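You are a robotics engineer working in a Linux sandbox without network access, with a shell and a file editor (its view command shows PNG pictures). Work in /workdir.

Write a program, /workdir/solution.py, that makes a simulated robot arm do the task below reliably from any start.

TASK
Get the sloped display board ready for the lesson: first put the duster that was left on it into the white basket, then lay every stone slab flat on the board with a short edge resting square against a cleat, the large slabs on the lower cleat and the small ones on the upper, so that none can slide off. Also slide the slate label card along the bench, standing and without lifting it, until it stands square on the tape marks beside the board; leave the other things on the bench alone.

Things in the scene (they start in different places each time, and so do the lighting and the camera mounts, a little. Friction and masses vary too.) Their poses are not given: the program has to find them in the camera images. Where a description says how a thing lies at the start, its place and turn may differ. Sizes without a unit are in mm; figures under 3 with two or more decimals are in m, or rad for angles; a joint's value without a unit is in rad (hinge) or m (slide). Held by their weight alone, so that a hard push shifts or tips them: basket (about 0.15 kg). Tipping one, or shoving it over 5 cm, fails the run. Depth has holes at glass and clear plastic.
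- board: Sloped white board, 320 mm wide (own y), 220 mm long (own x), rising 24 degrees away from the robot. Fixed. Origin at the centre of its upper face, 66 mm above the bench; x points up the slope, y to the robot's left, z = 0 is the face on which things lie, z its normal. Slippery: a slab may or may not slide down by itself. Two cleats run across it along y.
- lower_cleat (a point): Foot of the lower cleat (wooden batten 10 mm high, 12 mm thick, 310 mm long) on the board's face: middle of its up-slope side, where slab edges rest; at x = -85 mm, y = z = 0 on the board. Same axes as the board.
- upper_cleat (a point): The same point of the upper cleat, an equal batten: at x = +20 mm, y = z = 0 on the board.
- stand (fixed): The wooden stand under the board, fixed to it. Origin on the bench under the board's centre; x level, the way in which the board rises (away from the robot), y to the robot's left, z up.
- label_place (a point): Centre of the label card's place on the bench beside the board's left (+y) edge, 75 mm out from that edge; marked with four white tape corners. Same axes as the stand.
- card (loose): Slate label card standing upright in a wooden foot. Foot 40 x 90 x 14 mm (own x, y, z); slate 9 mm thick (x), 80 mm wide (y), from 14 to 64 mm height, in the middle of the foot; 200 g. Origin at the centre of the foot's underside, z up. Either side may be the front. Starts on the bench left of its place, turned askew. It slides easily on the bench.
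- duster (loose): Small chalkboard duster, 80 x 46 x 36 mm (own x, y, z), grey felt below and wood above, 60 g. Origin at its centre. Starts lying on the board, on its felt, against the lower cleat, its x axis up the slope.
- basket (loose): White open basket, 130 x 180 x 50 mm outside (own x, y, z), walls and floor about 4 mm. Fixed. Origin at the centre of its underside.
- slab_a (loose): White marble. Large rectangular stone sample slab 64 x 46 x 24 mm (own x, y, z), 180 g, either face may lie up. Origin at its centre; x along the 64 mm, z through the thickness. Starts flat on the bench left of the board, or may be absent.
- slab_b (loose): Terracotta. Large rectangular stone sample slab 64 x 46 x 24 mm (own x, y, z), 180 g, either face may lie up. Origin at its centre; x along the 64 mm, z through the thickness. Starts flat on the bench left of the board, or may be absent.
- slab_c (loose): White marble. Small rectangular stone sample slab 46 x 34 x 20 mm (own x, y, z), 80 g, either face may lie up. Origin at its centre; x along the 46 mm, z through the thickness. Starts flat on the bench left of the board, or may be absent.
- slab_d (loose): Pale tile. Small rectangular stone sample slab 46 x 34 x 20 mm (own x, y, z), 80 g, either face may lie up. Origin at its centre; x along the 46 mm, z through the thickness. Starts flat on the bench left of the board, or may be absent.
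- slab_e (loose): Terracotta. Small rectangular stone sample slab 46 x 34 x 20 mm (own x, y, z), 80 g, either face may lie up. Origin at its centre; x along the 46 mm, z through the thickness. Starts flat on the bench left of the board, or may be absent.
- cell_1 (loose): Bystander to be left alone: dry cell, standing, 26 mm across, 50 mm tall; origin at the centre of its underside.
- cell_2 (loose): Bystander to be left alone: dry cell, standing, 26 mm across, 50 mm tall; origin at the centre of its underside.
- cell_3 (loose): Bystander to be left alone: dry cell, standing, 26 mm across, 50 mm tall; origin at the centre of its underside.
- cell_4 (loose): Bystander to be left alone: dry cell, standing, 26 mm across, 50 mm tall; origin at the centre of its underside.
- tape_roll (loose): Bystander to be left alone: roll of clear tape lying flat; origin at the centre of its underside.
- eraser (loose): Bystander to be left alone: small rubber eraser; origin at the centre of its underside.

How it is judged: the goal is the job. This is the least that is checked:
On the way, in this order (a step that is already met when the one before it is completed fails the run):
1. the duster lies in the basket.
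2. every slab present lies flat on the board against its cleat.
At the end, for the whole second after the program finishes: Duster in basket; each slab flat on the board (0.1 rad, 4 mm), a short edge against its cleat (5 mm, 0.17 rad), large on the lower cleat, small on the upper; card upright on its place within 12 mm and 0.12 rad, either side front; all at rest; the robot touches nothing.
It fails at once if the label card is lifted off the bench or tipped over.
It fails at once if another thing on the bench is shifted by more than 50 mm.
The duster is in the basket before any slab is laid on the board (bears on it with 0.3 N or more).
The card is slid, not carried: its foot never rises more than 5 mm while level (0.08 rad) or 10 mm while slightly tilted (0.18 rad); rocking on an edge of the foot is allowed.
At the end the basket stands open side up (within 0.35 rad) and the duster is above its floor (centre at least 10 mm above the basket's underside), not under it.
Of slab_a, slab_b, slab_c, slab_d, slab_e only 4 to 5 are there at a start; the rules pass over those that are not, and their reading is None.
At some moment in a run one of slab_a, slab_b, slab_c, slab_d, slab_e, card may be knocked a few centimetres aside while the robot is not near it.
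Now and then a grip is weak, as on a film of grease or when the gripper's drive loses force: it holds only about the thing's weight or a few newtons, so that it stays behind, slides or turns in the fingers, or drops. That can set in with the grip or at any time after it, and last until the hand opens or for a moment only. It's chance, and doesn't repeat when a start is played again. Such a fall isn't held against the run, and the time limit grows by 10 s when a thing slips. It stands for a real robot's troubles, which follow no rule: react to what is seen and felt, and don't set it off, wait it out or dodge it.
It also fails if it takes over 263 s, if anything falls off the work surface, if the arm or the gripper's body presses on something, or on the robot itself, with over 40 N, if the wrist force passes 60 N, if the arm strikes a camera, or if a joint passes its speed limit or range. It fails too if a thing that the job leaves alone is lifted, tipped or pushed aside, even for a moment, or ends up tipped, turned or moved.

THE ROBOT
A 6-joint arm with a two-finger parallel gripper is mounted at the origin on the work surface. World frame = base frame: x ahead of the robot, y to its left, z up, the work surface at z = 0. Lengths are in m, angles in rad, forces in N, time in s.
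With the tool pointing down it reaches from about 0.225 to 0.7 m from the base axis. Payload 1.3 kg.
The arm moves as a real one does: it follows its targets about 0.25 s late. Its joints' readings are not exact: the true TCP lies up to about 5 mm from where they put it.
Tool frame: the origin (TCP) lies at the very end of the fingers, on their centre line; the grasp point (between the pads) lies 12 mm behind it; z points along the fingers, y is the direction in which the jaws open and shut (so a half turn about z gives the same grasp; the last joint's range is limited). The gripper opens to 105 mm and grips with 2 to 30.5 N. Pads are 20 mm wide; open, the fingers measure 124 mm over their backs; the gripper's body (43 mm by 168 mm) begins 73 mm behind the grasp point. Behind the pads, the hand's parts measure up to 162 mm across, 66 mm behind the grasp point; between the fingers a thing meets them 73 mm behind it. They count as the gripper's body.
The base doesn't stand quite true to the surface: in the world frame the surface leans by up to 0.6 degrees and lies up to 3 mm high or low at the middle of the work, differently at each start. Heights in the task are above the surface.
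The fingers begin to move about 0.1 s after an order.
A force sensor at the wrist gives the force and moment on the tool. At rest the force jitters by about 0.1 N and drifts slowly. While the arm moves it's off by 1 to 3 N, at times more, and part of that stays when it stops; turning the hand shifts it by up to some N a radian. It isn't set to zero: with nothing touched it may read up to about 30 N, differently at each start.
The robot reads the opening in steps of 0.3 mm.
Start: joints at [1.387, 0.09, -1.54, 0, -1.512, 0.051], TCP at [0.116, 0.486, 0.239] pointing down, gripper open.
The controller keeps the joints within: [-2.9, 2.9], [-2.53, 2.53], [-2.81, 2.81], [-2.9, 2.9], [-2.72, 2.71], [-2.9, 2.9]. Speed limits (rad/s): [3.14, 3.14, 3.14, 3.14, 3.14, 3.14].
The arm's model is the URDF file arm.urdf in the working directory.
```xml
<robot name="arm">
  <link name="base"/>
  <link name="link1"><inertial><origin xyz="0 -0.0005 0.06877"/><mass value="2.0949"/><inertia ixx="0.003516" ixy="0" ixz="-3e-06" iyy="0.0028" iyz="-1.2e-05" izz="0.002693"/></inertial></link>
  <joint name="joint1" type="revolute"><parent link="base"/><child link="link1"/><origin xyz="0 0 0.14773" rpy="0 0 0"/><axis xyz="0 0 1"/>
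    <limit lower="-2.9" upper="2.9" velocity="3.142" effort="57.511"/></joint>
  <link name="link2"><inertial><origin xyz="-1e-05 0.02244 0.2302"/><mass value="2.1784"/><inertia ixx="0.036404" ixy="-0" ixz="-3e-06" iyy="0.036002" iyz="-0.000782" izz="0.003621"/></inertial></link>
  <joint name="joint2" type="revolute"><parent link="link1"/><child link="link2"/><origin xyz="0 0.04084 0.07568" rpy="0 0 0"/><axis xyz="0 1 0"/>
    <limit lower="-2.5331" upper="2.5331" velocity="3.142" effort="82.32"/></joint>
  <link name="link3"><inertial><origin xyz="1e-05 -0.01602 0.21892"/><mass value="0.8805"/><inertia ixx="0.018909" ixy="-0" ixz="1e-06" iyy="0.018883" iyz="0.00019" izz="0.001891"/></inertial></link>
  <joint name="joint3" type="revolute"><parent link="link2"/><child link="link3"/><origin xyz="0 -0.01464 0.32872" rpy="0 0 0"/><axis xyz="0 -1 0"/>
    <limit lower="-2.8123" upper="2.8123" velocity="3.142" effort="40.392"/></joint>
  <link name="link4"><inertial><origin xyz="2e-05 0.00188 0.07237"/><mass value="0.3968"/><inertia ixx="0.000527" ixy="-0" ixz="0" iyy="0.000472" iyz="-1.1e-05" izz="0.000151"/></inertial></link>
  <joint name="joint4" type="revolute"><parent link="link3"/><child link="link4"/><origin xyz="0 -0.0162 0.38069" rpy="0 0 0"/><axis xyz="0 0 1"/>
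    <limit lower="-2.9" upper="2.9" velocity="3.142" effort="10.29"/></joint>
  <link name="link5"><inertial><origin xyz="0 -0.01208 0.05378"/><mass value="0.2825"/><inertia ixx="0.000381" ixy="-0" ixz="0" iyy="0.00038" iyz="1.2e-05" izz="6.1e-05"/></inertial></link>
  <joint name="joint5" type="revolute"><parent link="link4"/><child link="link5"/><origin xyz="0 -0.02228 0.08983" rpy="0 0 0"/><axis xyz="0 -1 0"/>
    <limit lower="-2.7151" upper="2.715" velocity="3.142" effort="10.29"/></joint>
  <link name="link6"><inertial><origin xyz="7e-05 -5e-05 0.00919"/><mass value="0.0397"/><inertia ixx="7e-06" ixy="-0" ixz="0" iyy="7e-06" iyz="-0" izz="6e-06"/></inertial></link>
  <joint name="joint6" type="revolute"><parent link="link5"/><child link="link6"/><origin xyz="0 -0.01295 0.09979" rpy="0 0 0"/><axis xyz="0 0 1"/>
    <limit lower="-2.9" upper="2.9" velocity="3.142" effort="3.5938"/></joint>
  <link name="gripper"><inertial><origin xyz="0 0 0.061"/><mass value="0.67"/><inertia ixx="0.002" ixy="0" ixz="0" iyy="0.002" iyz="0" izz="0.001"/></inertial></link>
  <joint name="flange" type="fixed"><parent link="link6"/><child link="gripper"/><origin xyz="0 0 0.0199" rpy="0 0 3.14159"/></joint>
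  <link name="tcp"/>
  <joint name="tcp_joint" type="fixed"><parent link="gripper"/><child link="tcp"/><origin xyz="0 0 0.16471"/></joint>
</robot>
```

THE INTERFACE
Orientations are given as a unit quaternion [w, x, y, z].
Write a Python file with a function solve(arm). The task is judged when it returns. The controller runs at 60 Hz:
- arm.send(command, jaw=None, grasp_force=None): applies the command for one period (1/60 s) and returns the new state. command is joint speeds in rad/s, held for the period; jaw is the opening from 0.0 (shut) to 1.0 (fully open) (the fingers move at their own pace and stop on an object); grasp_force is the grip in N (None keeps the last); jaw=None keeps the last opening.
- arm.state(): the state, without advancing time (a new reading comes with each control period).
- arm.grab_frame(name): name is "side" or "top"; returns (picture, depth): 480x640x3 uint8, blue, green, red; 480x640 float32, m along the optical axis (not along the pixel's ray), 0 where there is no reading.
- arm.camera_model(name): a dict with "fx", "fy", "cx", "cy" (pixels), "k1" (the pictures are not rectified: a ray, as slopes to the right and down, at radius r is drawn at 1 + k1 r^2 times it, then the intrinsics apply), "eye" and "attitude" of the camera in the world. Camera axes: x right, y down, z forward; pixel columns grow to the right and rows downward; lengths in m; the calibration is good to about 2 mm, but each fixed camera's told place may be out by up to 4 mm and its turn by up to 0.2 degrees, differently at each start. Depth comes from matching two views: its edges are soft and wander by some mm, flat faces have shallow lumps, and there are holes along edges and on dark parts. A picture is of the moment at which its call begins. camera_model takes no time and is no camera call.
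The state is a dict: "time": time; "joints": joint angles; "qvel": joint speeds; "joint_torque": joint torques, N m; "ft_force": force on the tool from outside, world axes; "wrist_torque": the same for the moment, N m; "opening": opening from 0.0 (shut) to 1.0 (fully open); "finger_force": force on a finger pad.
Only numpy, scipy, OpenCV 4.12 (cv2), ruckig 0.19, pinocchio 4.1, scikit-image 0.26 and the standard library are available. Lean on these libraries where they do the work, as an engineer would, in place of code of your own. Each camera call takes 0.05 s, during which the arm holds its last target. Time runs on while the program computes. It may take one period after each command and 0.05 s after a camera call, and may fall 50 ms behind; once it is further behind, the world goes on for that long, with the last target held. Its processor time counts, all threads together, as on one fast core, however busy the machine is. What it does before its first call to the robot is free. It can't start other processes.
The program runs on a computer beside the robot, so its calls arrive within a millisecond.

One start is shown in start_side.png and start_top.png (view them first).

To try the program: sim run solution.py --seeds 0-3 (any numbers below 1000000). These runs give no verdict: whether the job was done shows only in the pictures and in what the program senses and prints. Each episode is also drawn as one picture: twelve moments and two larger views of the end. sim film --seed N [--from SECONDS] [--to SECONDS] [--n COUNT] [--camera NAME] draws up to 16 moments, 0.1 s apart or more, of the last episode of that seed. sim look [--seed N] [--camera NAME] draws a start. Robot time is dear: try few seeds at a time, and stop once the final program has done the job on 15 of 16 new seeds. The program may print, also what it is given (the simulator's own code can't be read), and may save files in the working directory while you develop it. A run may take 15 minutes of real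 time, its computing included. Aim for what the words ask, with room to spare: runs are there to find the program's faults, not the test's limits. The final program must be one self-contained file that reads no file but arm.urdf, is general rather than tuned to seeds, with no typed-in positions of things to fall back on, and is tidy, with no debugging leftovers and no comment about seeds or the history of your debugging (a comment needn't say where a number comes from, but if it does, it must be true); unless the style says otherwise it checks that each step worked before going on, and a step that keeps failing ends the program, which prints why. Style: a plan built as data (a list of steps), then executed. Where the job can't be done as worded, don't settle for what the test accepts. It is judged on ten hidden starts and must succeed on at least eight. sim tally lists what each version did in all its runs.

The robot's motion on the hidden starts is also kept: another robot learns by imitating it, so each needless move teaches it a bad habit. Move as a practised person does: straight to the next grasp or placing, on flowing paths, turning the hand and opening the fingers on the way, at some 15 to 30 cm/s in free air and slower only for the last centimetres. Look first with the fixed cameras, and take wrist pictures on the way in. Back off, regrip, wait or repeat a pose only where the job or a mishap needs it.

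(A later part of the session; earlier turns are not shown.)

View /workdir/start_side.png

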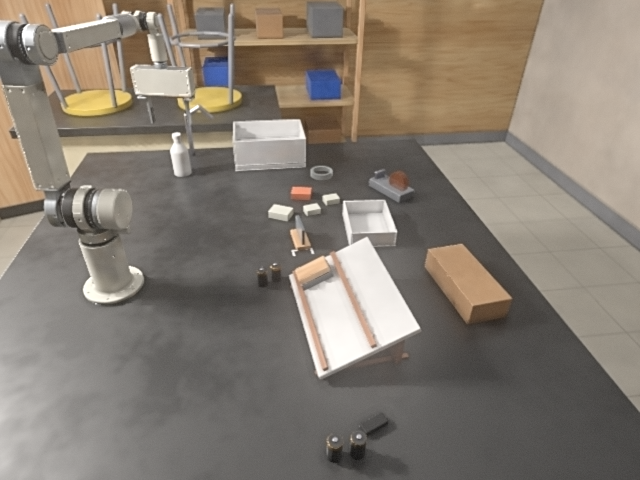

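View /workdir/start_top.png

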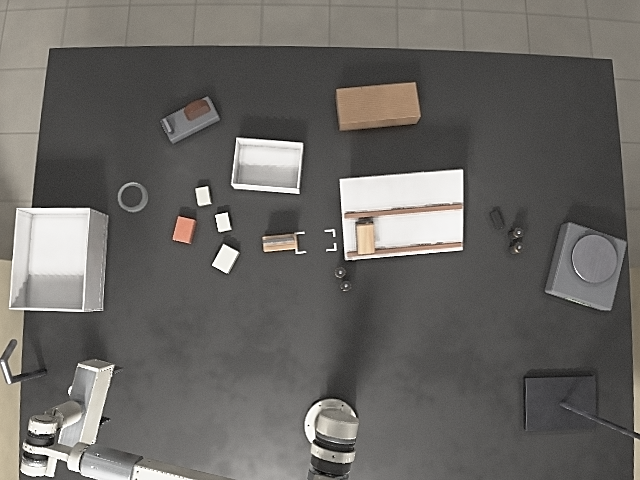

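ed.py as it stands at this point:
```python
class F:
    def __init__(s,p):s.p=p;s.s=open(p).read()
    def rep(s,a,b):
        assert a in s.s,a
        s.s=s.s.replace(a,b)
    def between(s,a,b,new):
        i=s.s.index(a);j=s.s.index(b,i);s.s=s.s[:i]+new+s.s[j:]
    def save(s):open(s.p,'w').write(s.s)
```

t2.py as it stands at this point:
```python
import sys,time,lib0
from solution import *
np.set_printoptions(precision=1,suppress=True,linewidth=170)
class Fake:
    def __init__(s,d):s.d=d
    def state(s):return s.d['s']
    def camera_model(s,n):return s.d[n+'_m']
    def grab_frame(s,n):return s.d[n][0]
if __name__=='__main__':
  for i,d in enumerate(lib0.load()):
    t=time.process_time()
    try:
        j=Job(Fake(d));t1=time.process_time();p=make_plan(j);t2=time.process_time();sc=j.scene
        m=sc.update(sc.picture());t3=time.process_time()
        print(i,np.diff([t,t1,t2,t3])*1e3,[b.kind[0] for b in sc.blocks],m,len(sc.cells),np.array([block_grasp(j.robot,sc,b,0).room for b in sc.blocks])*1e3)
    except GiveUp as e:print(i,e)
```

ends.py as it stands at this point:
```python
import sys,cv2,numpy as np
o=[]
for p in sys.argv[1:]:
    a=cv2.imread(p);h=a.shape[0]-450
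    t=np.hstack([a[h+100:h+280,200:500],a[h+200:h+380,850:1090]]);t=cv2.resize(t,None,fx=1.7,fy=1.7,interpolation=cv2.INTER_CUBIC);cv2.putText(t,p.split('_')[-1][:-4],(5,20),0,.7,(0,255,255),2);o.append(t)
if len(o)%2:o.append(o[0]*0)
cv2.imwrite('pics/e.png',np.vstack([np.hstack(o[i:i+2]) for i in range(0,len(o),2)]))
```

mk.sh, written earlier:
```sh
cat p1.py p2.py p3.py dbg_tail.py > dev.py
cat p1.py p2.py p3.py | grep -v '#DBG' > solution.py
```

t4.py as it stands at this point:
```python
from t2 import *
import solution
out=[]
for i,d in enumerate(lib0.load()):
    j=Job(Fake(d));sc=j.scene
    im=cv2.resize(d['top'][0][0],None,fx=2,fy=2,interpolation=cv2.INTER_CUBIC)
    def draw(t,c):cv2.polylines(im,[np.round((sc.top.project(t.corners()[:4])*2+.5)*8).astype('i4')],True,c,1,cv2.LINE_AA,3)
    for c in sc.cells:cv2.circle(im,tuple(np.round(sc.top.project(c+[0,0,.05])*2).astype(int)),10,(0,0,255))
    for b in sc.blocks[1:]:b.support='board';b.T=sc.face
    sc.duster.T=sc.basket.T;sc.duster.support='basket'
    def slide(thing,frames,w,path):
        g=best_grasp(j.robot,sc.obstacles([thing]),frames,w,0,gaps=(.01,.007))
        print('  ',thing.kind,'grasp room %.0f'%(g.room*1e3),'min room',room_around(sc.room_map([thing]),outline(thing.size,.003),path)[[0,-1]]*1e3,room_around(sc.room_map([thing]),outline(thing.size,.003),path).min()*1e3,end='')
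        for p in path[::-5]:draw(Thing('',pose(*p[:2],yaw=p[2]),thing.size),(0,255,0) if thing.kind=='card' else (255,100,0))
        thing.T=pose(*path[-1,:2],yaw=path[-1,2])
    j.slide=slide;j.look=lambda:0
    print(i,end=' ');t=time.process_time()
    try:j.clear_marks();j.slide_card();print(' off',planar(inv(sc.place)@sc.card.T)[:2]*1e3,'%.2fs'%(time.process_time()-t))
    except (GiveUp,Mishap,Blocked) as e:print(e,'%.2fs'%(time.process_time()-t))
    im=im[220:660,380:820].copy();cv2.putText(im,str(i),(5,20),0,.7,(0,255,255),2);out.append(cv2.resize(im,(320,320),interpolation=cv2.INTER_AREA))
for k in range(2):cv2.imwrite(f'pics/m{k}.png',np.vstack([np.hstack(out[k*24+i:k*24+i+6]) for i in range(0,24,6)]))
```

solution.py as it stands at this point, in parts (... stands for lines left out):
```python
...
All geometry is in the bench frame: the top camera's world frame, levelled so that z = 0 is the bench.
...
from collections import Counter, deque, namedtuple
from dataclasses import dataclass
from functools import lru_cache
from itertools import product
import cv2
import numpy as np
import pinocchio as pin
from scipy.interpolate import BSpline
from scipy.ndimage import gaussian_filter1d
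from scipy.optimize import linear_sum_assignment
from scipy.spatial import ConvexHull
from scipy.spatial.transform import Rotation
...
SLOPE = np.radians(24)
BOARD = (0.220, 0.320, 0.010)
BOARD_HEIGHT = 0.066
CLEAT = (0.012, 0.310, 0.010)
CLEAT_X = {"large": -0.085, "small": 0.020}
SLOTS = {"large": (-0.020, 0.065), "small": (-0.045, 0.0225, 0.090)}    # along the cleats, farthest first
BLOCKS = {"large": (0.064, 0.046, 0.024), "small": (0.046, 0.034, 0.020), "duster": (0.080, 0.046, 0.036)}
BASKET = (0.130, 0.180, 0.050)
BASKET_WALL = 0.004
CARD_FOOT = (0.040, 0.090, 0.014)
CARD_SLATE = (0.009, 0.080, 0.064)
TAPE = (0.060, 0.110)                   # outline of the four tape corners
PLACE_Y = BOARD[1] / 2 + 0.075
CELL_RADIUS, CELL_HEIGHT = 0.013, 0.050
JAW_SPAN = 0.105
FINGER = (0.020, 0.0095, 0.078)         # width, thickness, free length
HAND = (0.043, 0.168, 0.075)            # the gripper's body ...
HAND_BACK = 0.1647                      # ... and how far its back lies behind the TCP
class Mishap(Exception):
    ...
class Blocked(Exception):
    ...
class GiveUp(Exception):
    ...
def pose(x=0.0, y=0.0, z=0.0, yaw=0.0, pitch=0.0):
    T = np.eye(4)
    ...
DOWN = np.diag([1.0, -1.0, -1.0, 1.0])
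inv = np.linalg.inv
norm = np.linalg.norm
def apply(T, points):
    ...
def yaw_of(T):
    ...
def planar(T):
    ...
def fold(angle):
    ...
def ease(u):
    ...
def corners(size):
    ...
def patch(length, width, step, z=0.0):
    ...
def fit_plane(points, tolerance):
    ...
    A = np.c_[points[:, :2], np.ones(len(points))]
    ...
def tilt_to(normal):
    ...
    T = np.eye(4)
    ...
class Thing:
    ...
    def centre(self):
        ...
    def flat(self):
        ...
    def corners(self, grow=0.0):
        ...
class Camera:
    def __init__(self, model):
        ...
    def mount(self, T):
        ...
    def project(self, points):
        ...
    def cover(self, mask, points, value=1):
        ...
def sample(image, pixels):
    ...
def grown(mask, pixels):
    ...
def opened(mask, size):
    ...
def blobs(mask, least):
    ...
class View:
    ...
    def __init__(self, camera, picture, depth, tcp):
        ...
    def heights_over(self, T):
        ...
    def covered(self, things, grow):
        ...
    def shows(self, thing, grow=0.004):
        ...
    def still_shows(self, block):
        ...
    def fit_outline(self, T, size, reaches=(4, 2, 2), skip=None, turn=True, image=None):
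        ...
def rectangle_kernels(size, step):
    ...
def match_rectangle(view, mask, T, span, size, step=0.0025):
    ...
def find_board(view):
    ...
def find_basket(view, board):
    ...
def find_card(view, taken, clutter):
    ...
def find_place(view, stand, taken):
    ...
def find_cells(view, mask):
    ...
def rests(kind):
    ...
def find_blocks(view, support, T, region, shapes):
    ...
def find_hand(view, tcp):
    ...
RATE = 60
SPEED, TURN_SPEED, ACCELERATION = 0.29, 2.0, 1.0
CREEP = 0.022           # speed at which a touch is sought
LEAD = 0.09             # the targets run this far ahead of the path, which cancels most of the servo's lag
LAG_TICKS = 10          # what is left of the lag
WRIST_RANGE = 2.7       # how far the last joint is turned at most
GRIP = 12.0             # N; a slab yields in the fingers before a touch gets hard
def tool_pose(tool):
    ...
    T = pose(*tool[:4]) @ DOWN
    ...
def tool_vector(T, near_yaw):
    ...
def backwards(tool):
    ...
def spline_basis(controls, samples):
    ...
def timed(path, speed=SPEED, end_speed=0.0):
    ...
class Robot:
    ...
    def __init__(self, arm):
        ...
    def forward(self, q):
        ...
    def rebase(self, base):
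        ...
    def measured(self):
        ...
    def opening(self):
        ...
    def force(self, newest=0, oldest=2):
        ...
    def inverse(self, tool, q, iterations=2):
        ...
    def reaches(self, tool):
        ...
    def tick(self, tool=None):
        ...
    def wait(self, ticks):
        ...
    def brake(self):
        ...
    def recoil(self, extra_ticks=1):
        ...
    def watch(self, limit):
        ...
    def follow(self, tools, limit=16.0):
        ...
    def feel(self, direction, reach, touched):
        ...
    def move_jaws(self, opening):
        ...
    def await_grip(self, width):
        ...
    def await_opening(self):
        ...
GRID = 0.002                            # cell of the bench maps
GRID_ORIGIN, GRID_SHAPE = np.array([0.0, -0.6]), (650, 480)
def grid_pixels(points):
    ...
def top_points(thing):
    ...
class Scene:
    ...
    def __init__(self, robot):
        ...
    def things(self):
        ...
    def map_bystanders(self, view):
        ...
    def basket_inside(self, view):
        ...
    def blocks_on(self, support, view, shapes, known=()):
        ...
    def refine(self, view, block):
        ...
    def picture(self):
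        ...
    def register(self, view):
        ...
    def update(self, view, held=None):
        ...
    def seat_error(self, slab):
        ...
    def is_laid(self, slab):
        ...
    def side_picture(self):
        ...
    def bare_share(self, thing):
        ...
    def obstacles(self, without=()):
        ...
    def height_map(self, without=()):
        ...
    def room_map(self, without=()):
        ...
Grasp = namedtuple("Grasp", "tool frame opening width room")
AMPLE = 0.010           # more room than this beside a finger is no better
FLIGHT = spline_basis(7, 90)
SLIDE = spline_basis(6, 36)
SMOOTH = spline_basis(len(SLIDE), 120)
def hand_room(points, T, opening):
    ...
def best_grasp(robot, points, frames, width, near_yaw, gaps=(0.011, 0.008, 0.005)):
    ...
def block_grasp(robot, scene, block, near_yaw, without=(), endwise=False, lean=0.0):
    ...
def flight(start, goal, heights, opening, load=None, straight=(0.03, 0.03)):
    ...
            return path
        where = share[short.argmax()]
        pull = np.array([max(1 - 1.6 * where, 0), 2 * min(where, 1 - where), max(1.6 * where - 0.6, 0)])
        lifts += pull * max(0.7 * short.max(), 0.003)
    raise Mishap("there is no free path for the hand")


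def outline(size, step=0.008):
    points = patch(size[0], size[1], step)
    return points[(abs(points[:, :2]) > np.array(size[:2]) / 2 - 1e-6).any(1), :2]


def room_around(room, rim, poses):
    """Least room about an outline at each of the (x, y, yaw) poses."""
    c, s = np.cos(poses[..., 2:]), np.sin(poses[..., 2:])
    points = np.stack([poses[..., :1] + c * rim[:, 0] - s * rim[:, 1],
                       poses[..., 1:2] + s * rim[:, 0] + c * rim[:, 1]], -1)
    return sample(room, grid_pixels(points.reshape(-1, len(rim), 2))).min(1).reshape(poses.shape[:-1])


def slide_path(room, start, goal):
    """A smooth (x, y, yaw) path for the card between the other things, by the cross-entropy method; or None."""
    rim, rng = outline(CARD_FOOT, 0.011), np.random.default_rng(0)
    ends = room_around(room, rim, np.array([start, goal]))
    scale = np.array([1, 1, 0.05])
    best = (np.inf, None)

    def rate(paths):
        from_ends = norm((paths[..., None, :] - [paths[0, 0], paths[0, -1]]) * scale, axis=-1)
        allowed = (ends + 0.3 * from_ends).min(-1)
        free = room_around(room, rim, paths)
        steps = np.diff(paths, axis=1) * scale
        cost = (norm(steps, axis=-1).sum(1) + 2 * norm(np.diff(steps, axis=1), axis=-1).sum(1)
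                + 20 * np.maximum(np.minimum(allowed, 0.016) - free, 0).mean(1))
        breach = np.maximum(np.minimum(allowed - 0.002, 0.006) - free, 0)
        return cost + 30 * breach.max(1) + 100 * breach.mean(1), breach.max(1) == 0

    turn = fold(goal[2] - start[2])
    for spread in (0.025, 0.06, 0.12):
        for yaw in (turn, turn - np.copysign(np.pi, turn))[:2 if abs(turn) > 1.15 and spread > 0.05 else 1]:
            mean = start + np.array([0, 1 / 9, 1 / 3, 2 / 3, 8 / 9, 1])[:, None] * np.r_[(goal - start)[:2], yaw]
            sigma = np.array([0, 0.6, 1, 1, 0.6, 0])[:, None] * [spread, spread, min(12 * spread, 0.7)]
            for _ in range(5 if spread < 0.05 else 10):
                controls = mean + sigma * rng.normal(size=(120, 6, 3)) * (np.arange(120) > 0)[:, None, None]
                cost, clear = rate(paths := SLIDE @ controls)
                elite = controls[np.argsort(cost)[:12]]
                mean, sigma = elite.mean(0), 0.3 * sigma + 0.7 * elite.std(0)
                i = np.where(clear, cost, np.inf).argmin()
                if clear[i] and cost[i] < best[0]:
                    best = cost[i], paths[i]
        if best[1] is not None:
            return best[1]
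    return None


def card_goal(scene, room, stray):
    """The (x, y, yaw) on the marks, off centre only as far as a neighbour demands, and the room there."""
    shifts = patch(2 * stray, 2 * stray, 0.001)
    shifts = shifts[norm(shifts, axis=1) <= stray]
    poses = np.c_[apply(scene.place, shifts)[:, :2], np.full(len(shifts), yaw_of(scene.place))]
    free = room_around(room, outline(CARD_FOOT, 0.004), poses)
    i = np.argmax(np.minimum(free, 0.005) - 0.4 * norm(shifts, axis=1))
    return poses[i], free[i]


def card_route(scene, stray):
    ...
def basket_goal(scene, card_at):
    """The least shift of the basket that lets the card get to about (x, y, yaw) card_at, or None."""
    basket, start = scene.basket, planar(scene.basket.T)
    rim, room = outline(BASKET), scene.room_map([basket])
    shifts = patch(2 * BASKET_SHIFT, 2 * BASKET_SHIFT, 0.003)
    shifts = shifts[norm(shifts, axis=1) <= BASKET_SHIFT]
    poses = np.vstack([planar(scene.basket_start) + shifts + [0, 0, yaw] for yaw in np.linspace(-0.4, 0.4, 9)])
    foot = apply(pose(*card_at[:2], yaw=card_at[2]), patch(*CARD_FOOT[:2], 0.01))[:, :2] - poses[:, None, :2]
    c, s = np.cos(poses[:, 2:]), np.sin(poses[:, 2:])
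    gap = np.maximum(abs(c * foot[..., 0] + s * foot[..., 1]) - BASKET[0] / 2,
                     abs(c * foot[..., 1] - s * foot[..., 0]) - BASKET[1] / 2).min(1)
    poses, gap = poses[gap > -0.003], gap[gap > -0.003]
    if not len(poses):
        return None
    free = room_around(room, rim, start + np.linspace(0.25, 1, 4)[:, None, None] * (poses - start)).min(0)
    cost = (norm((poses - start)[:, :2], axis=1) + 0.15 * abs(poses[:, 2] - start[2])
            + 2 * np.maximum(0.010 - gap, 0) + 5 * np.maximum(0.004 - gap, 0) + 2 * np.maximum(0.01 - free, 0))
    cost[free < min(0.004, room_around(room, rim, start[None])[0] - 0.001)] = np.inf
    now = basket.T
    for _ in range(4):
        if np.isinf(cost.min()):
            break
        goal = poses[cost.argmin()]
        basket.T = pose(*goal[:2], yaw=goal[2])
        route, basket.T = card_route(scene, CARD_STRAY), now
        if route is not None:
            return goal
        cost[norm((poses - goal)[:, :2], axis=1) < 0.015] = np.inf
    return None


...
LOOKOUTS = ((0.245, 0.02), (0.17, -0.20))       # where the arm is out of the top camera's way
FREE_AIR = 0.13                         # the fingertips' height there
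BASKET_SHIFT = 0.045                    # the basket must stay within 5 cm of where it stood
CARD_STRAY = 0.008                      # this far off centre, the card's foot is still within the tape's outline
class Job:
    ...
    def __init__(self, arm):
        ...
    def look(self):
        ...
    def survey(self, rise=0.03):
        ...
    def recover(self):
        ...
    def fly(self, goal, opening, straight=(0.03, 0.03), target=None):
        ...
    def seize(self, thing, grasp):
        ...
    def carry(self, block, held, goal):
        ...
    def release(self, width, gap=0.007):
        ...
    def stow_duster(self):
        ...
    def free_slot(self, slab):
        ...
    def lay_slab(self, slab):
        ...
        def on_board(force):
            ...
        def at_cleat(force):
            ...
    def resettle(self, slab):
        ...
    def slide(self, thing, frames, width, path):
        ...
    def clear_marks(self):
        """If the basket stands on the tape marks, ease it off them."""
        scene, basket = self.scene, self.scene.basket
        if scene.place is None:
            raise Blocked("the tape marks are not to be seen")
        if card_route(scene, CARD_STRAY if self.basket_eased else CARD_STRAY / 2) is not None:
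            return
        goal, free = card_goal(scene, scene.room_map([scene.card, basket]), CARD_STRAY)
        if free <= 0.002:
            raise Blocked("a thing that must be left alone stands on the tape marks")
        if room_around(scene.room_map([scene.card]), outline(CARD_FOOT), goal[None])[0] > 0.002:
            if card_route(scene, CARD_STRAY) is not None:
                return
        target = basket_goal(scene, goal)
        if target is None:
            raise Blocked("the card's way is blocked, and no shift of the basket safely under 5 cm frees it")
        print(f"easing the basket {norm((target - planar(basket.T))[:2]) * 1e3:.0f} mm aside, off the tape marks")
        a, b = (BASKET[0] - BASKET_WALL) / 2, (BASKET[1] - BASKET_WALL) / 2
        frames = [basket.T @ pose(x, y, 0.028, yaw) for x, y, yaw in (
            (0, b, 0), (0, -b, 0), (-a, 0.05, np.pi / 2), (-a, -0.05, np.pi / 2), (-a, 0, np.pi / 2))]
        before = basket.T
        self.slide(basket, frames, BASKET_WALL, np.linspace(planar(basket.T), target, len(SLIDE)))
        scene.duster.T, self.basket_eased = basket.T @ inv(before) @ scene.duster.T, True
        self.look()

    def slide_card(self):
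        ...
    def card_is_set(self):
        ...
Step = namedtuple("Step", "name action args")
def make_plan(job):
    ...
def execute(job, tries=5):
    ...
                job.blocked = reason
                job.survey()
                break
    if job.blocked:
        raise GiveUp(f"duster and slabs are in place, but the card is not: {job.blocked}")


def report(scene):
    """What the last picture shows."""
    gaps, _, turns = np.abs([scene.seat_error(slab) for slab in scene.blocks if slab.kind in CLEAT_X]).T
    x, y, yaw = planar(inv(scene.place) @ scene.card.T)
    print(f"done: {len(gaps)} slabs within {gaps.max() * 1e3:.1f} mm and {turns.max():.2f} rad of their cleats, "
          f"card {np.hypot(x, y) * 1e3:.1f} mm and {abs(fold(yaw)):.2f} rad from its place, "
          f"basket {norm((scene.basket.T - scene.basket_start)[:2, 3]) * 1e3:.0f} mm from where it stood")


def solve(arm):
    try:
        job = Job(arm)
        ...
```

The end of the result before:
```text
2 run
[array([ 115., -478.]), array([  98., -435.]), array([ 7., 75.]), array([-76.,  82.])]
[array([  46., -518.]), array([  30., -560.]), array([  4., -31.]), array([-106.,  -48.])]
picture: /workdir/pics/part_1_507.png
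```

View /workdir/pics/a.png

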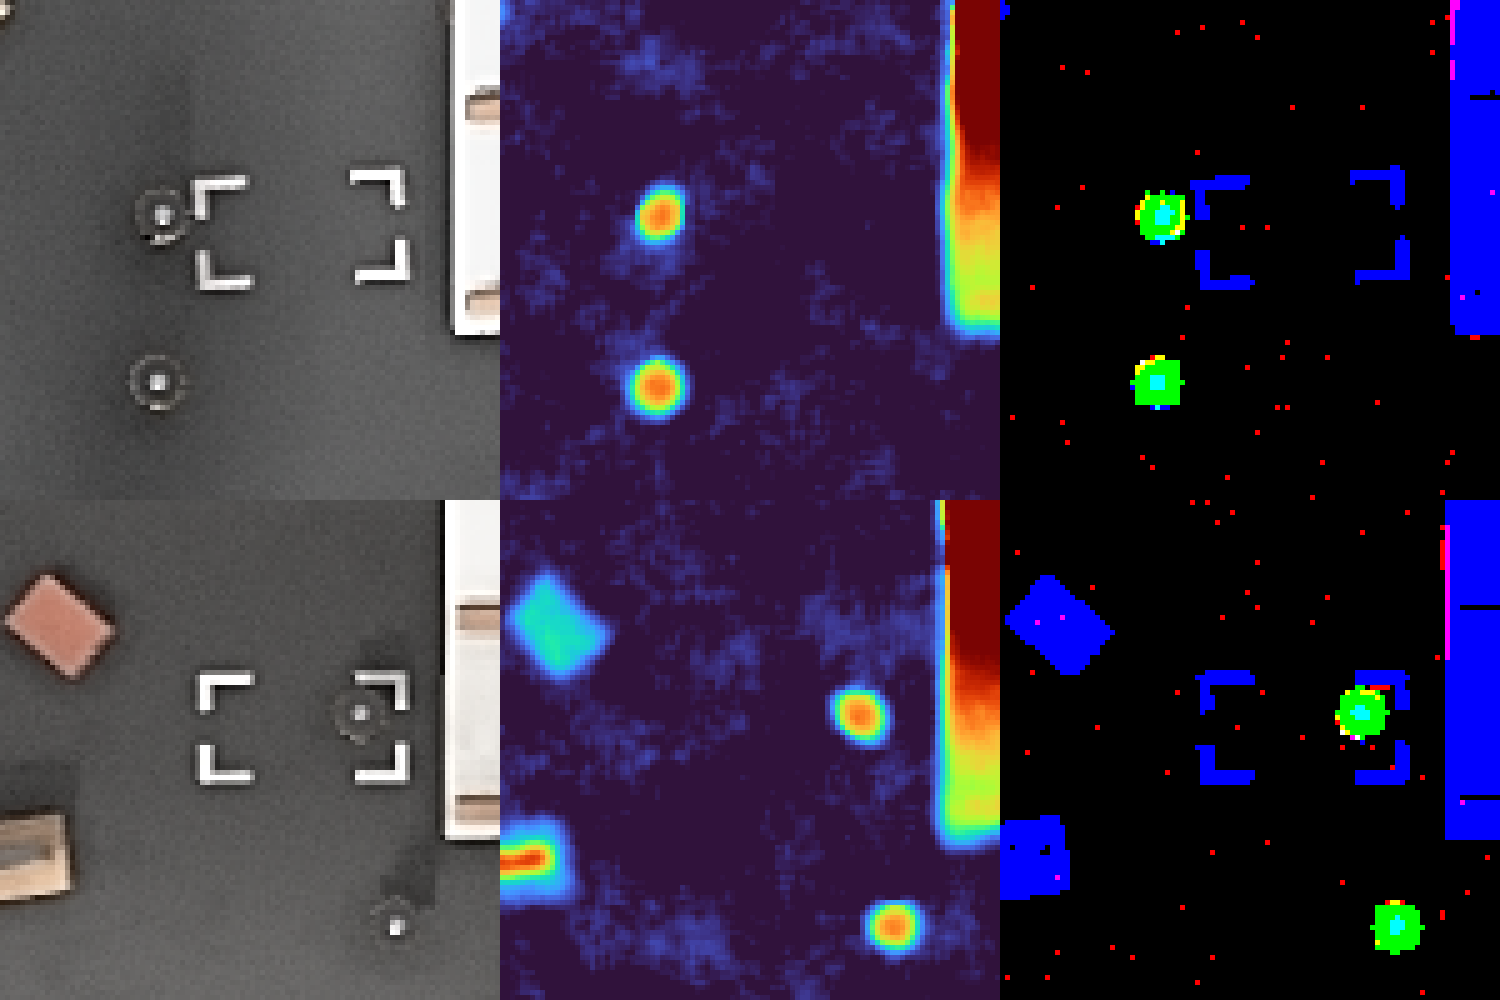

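```bash
cd /workdir; python3 - <<'E'
from ed import F
f=F('solution.py')
f.between("def outline(","def slide_path",'''def room_around(room, size, poses, step=0.006):
    """Least room anywhere on a rectangular footprint at each of the (x, y, yaw) poses."""
    x, y, _ = patch(size[0], size[1], step).T
    c, s = np.cos(poses[..., 2:]), np.sin(poses[..., 2:])
    points = np.stack([poses[..., :1] + c * x - s * y, poses[..., 1:2] + s * x + c * y], -1)
    return sample(room, grid_pixels(points.reshape(-1, len(x), 2))).min(1).reshape(poses.shape[:-1])


''')
f.rep("    rim, rng = outline(CARD_FOOT, 0.011), np.random.default_rng(0)\n    ends = room_around(room, rim, np.array([start, goal]))\n","    rng = np.random.default_rng(0)\n    ends = room_around(room, CARD_FOOT, np.array([start, goal]))\n")
f.rep("free = room_around(room, rim, paths)","free = room_around(room, CARD_FOOT, paths, 0.014)")
f.rep('''                if clear[i] and cost[i] < best[0]:
                    best = cost[i], paths[i]''','''                if clear[i] and cost[i] < best[0] and clear_throughout(paths[i]):
                    best = cost[i], paths[i]''')
f.rep("    turn = fold(goal[2] - start[2])\n",'''    def clear_throughout(path):
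        return room_around(room, CARD_FOOT, SMOOTH @ path, 0.005).min() > min(ends.min() - 0.001, 0.004)

    turn = fold(goal[2] - start[2])
''')
f.rep("room_around(room, outline(CARD_FOOT, 0.004), poses)","room_around(room, CARD_FOOT, poses, 0.004)")
f.rep("    rim, room = outline(BASKET), scene.room_map([basket])\n","    room = scene.room_map([basket])\n")
f.rep("    free = room_around(room, rim, start + np.linspace(0.25, 1, 4)[:, None, None] * (poses - start)).min(0)\n","    free = np.min([room_around(room, BASKET, start + u * (poses - start), 0.012) for u in (0.25, 0.5, 0.75, 1)], 0)\n")
f.rep("room_around(room, rim, start[None])","room_around(room, BASKET, start[None])")
f.rep("outline(CARD_FOOT), goal[None]","CARD_FOOT, goal[None]")
f.rep('''def report(scene):
    """What the last picture shows."""
''','''def report(scene):
    """What the camera shows at the end."""
    view = scene.picture()
    tops = scene.top.project(np.reshape(scene.cells, (-1, 3)) + [0, 0, CELL_HEIGHT])
    if len(tops) and np.any(sample(view.z, tops) < 0.02):
        raise GiveUp("a dry cell is no longer where it stood")
''')
f.save()
E
grep -n "outline(" solution.py | grep -v fit_; awk 'length>120' solution.py; mv data2/* data/; export OMP_NUM_THREADS=1 OPENBLAS_NUM_THREADS=1
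sed -i 's/outline(thing.size,.003),path)/thing.size,SMOOTH@path,.003)/g' t4.py; python3 t4.py | sed 's/grasp room 10 //g' | awk '{print}' | cut -c1-150; python3 - <<'E'
from t2 import *
print(np.sort(np.concatenate([(lambda sc:sample(View(sc.top,*d['top'][1],sc.robot.measured()).z,sc.top.project(np.array(sc.cells)+[0,0,.05])))(Job(Fake(d)).scene) for d in lib0.load()]))[:8]*1e3)
E
```

```text
0 easing the basket 42 mm aside, off the tape marks
   basket min room [56.3 56.5] 56.3125   card min room [55.3  9.8] 9.8125 off [-0.  0.] 0.12s
1    card min room [49.  29.5] 29.500002 off [0. 0.] 0.06s
2    card min room [46.2 29.2] 16.25 off [ 0. -0.] 0.06s
3    card min room [77.9 29.3] 29.282076 off [0. 0.] 0.06s
4    card min room [128.2  27.9] 27.875002 off [0. 0.] 0.06s
5    card min room [54.6 29. ] 29.000002 off [ 0. -0.] 0.06s
6    card min room [66.5 29.1] 29.087114 off [ 0. -0.] 0.06s
7 the card's way is blocked, and no shift of the basket safely under 5 cm frees it 0.02s
8    card min room [148.8  29.2] 29.212114 off [0. 0.] 0.06s
9    card min room [128.3  29.3] 29.250002 off [ 0. -0.] 0.06s
10    card min room [47.1 29.1] 27.5625 off [0. 0.] 0.06s
11    card min room [67.4  5.5] 5.4970937 off [3. 0.] 0.06s
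12    card min room [98.6 29.4] 29.437502 off [0. 0.] 0.06s
13    card min room [93.7 29.3] 29.250002 off [-0.  0.] 0.06s
14 the card's way is blocked, and no shift of the basket safely under 5 cm frees it 0.02s
15    card min room [41.8 29.1] 29.07287 off [-0. -0.] 0.06s
16    card min room [51.4 29.1] 29.108818 off [0. 0.] 0.06s
17    card min room [74.8 29. ] 29.000002 off [0. 0.] 0.06s
18 easing the basket 42 mm aside, off the tape marks
   basket min room [45.6 62.4] 45.625   card min room [39.7 10.1] 4.913634 off [0. 0.] 0.28s
19    card min room [146.4  29. ] 29.000002 off [0. 0.] 0.06s
20 a thing that must be left alone stands on the tape marks 0.01s
21    card min room [71.2 29.1] 29.125 off [0. 0.] 0.06s
22    card min room [30.5 29.3] 29.32287 off [0. 0.] 0.06s
23 easing the basket 42 mm aside, off the tape marks
   basket min room [30.3 35.9] 30.34748   card min room [84.2  9.7] 9.6875 off [0. 0.] 0.11s
24    card min room [61.8 30.6] 30.562502 off [0. 0.] 0.06s
25    card min room [59.2 29.1] 29.125 off [ 0. -0.] 0.06s
26 easing the basket 39 mm aside, off the tape marks
   basket min room [31.3 27.3] 27.3125   card min room [142.2   8.2] 8.212112 off [ 0. -0.] 0.12s
27    card min room [113.   29.1] 29.062502 off [0. 0.] 0.06s
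28    card min room [57.3 29.4] 29.437502 off [0. 0.] 0.06s
29    card min room [30.4 29. ] 25.187502 off [0. 0.] 0.06s
30    card min room [89.8 29.4] 29.375 off [0. 0.] 0.06s
31    card min room [42.5 29.2] 29.161919 off [0. 0.] 0.06s
32    card min room [115.7  29.1] 29.062502 off [-0.  0.] 0.06s
33    card min room [80.5 29.5] 29.534983 off [0. 0.] 0.07s
34    card min room [64.9  5.3] 5.2594004 off [-3.  0.] 0.07s
35    card min room [95.1 29.1] 29.110756 off [-0. -0.] 0.06s
36 a thing that must be left alone stands on the tape marks 0.01s
37    card min room [49.9 29.3] 29.250002 off [0. 0.] 0.06s
38 the card's way is blocked, and no shift of the basket safely under 5 cm frees it 0.02s
39    card min room [91.6 29.1] 29.062502 off [0. 0.] 0.06s
40 easing the basket 45 mm aside, off the tape marks
   basket min room [55.5 29.9] 29.904942   card min room [96.5  6.9] 6.8750005 off [-0.  0.] 0.11s
41    card min room [28.7  4.9] 4.875 off [ 5. -1.] 0.06s
42    card min room [136.6   8.2] 8.187501 off [0. 0.] 0.06s
43 the card's way is blocked, and no shift of the basket safely under 5 cm frees it 0.02s
44    card min room [65.9 29.4] 29.375 off [0. 0.] 0.06s
45    card min room [82.2 12.8] 12.822869 off [-0. -0.] 0.06s
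46 easing the basket 33 mm aside, off the tape marks
   basket min room [55.5 55.5] 55.5   card min room [29.1 10.8] 10.812501 off [0. 0.] 0.13s
47    card min room [50.  15.7] 15.6752205 off [0. 0.] 0.07s
48    card min room [45.9 15.9] 11.498393 off [-0.  0.] 0.06s
49 a thing that must be left alone stands on the tape marks 0.01s
[19.3 26.5 28.8 31.9 34.2 35.9 37.9 38.5]
```

```bash
cd /workdir; sed -i 's/sample(view.z, tops) < 0.02)/sample(view.z, tops) < 0.012)/' solution.py; sim run solution.py --seeds 600-607 | grep -v -E " s  (lay|put|make|look)|drawn|printed"; python3 ends.py $(ls -t pics/film_* | head -8 | sort); sim tally | tail -1
```

View /workdir/pics/e.png

```text
seed 600: ran (43.87 s, 0.2 s of it while the program computed)
  peaks (forces smoothed over 0.04 s; joint_speed as a share of its limit): {'wrist_N': 15.07, 'joint_speed': 0.56}
      35.6 s  slide the card onto the marks
    done: 4 slabs within 1.9 mm and 0.02 rad of their cleats, card 1.7 mm and 0.02 rad from its place, basket 0 mm from where it stood
seed 601: ran (47.88 s, 0.22 s of it while the program computed)
  peaks (forces smoothed over 0.04 s; joint_speed as a share of its limit): {'wrist_N': 10.88, 'joint_speed': 0.65}
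      40.9 s  slide the card onto the marks
    done: 5 slabs within 1.4 mm and 0.02 rad of their cleats, card 0.4 mm and 0.02 rad from its place, basket 0 mm from where it stood
seed 602: ran (45.77 s, 0.2 s of it while the program computed)
  peaks (forces smoothed over 0.04 s; joint_speed as a share of its limit): {'wrist_N': 19.73, 'joint_speed': 0.64}
       9.6 s  mishap: it slipped out of the fingers
      38.6 s  slide the card onto the marks
    done: 4 slabs within 2.2 mm and 0.01 rad of their cleats, card 2.3 mm and 0.01 rad from its place, basket 0 mm from where it stood
seed 603: ran (51.58 s, 0.23 s of it while the program computed)
  peaks (forces smoothed over 0.04 s; joint_speed as a share of its limit): {'wrist_N': 14.51, 'joint_speed': 0.4}
      44.0 s  slide the card onto the marks
    done: 5 slabs within 2.1 mm and 0.01 rad of their cleats, card 2.8 mm and 0.03 rad from its place, basket 0 mm from where it stood
seed 604: ran (59.22 s, 0.2 s of it while the program computed)
  peaks (forces smoothed over 0.04 s; joint_speed as a share of its limit): {'wrist_N': 17.0, 'joint_speed': 0.53}
      26.5 s  mishap: it slipped out of the fingers
      50.8 s  slide the card onto the marks
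    done: 5 slabs within 1.2 mm and 0.01 rad of their cleats, card 1.8 mm and 0.01 rad from its place, basket 1 mm from where it stood
seed 605: ran (48.67 s, 0.25 s of it while the program computed)
  peaks (forces smoothed over 0.04 s; joint_speed as a share of its limit): {'wrist_N': 14.94, 'joint_speed': 0.65}
      41.3 s  slide the card onto the marks
    done: 5 slabs within 1.1 mm and 0.03 rad of their cleats, card 1.0 mm and 0.02 rad from its place, basket 0 mm from where it stood
seed 606: ran (40.67 s, 0.18 s of it while the program computed)
  peaks (forces smoothed over 0.04 s; joint_speed as a share of its limit): {'wrist_N': 22.42, 'joint_speed': 0.58}
      34.0 s  slide the card onto the marks
    done: 4 slabs within 2.6 mm and 0.02 rad of their cleats, card 1.7 mm and 0.01 rad from its place, basket 0 mm from where it stood
seed 607: ran (52.48 s, 0.26 s of it while the program computed)
  peaks (forces smoothed over 0.04 s; joint_speed as a share of its limit): {'wrist_N': 19.09, 'joint_speed': 0.34}
       4.9 s  mishap: it slipped out of the fingers
      15.0 s  mishap: it slipped out of the fingers
      44.7 s  slide the card onto the marks
    done: 4 slabs within 1.1 mm and 0.03 rad of their cleats, card 0.3 mm and 0.01 rad from its place, basket 0 mm from where it stood
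8 run
version 16, solution.py as it stands: 8 runs, on seeds 600-607; peak wrist force 22 N, highest fall 0 mm, largest shift of a thing to be left alone 0 mm
```

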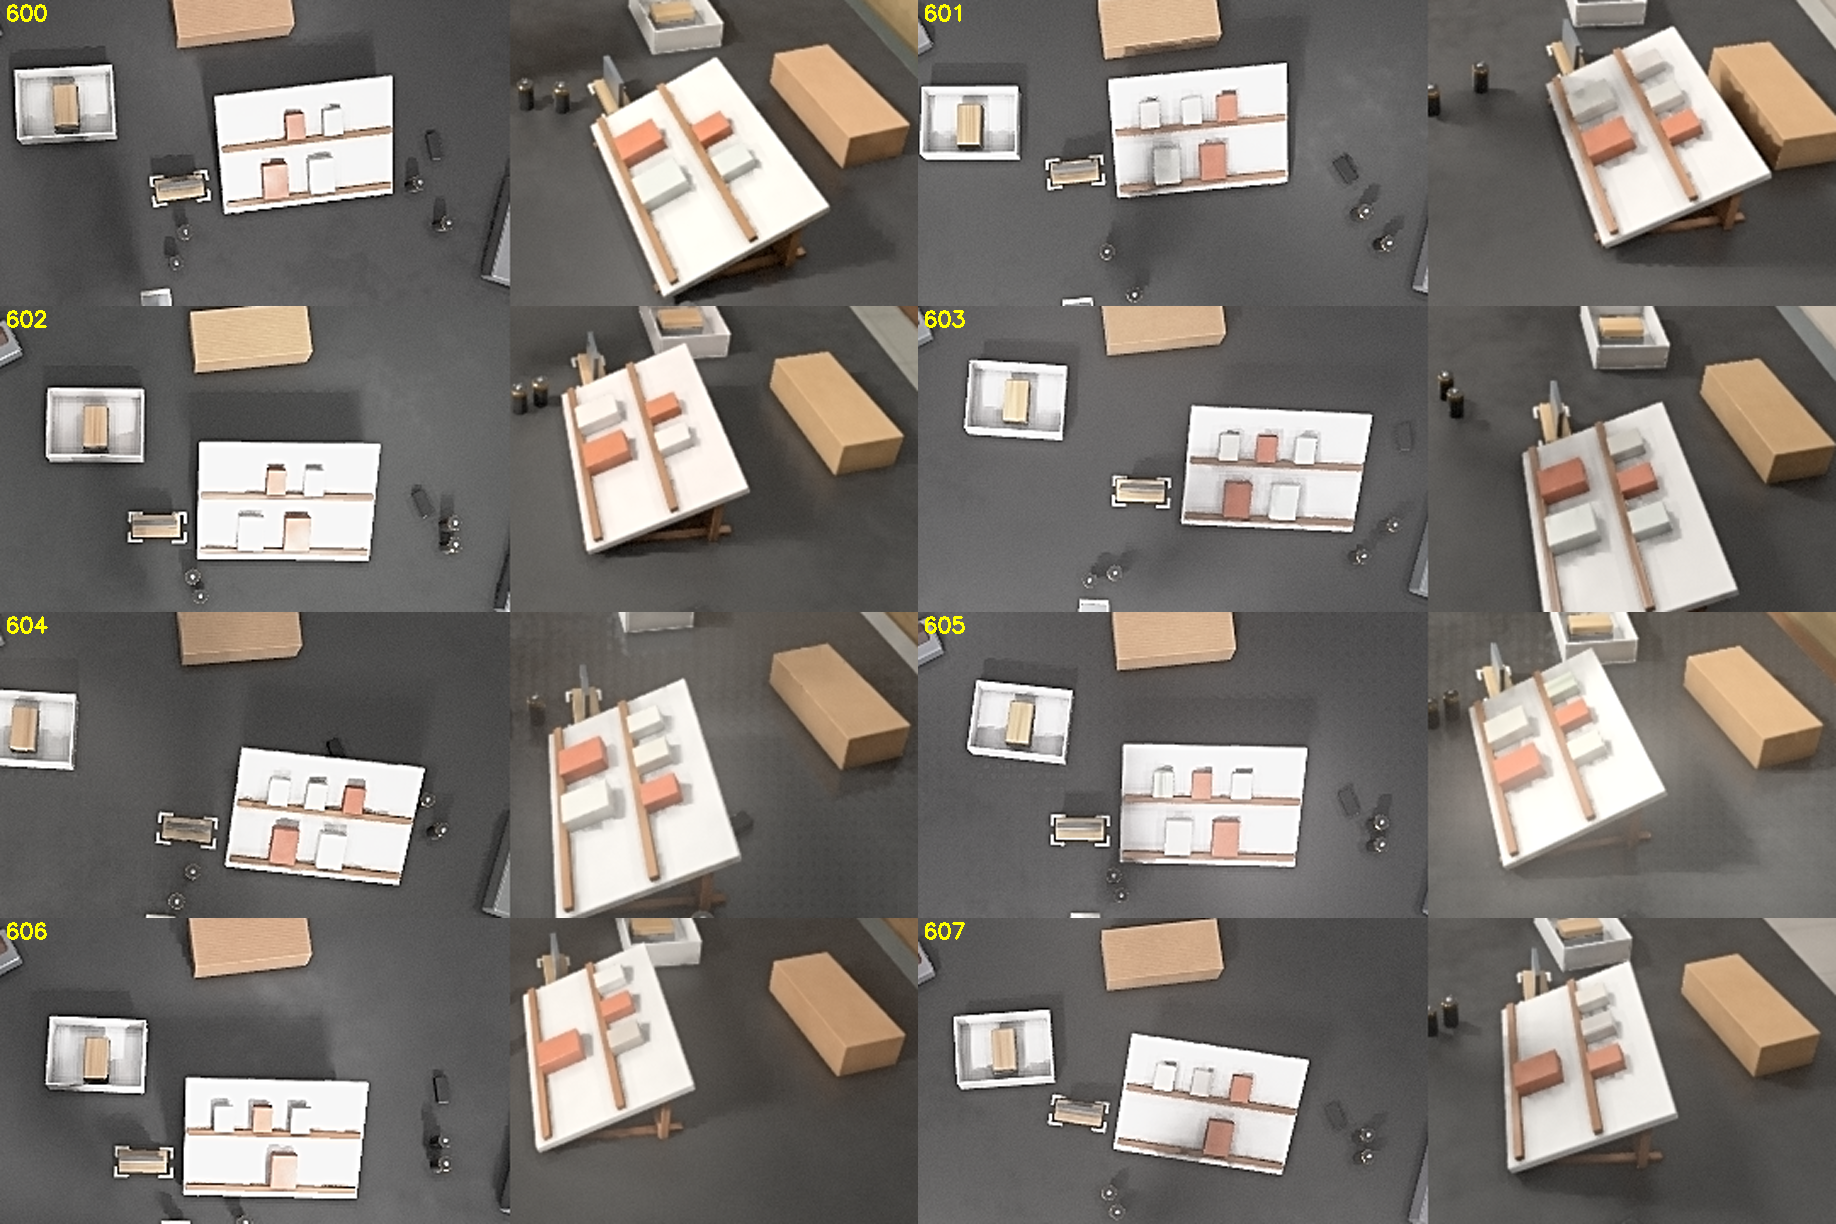

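```bash
cd /workdir; sim run solution.py --seeds 608-615 | grep -v -E " s  (lay|put|make|look)|drawn|printed"; python3 ends.py $(ls -t pics/film_* | head -8 | sort); sim tally | tail -1; grep -n -i -E "seed|dbg|todo" solution.py; mkdir -p scratch; mv $(ls *.py | grep -v '^solution.py$') mk.sh data data2 scratch/; ls
```

View /workdir/pics/e.png

```text
seed 608: ran (39.45 s, 0.22 s of it while the program computed)
  peaks (forces smoothed over 0.04 s; joint_speed as a share of its limit): {'wrist_N': 14.77, 'joint_speed': 0.51}
      31.6 s  slide the card onto the marks
    done: 4 slabs within 1.0 mm and 0.01 rad of their cleats, card 2.8 mm and 0.04 rad from its place, basket 0 mm from where it stood
seed 609: ran (46.78 s, 0.24 s of it while the program computed)
  peaks (forces smoothed over 0.04 s; joint_speed as a share of its limit): {'wrist_N': 11.21, 'joint_speed': 0.47}
    stopped: duster and slabs are in place, but the card is not: the card's way is blocked, and no shift of the basket safely under 5 cm frees it
seed 610: ran (48.99 s, 0.26 s of it while the program computed)
  peaks (forces smoothed over 0.04 s; joint_speed as a share of its limit): {'wrist_N': 9.8, 'joint_speed': 0.38}
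       9.7 s  mishap: it slipped out of the fingers
      41.2 s  slide the card onto the marks
    done: 4 slabs within 1.0 mm and 0.04 rad of their cleats, card 2.2 mm and 0.01 rad from its place, basket 0 mm from where it stood
seed 611: ran (41.16 s, 0.19 s of it while the program computed)
  peaks (forces smoothed over 0.04 s; joint_speed as a share of its limit): {'wrist_N': 9.88, 'joint_speed': 0.54}
      33.7 s  slide the card onto the marks
    done: 4 slabs within 0.6 mm and 0.02 rad of their cleats, card 2.2 mm and 0.01 rad from its place, basket 0 mm from where it stood
seed 612: ran (55.58 s, 0.2 s of it while the program computed)
  peaks (forces smoothed over 0.04 s; joint_speed as a share of its limit): {'wrist_N': 10.59, 'joint_speed': 0.4}
      46.6 s  slide the card onto the marks
    done: 5 slabs within 0.6 mm and 0.02 rad of their cleats, card 0.7 mm and 0.01 rad from its place, basket 0 mm from where it stood
seed 613: ran (53.5 s, 0.22 s of it while the program computed)
  peaks (forces smoothed over 0.04 s; joint_speed as a share of its limit): {'wrist_N': 9.33, 'joint_speed': 0.41}
      45.0 s  slide the card onto the marks
    done: 5 slabs within 1.2 mm and 0.04 rad of their cleats, card 1.6 mm and 0.00 rad from its place, basket 0 mm from where it stood
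seed 614: ran (45.96 s, 0.19 s of it while the program computed)
  peaks (forces smoothed over 0.04 s; joint_speed as a share of its limit): {'wrist_N': 11.53, 'joint_speed': 0.54}
      36.9 s  slide the card onto the marks
    done: 4 slabs within 1.3 mm and 0.03 rad of their cleats, card 6.2 mm and 0.01 rad from its place, basket 0 mm from where it stood
seed 615: ran (42.63 s, 0.21 s of it while the program computed)
  peaks (forces smoothed over 0.04 s; joint_speed as a share of its limit): {'wrist_N': 8.49, 'joint_speed': 0.34}
      34.6 s  slide the card onto the marks
    done: 4 slabs within 1.2 mm and 0.02 rad of their cleats, card 1.8 mm and 0.02 rad from its place, basket 0 mm from where it stood
8 run
version 16, solution.py as it stands: 16 runs, on seeds 600-615; peak wrist force 22 N, highest fall 0 mm, largest shift of a thing to be left alone 0 mm
arm.urdf
pics
scratch
solution.py
start_side.png
start_top.png
```

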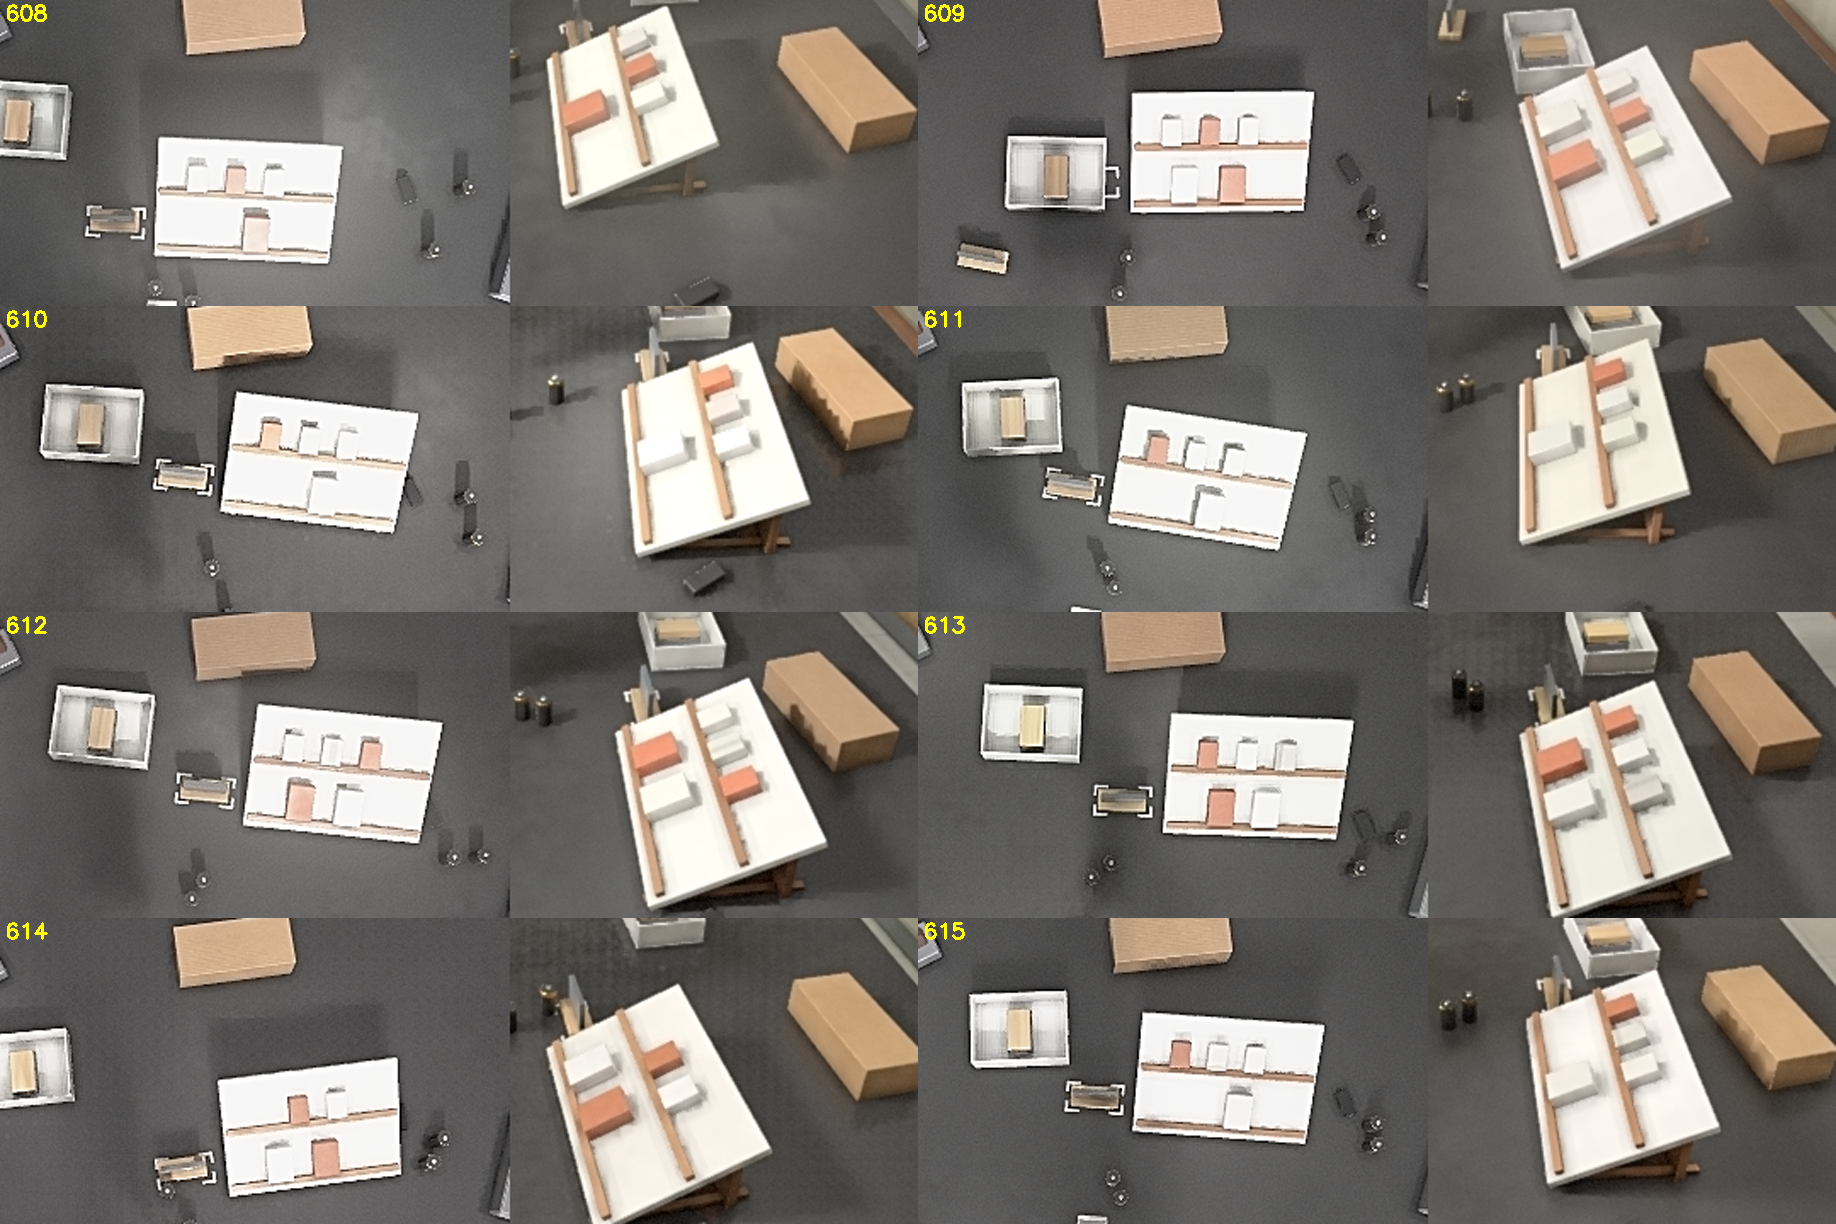

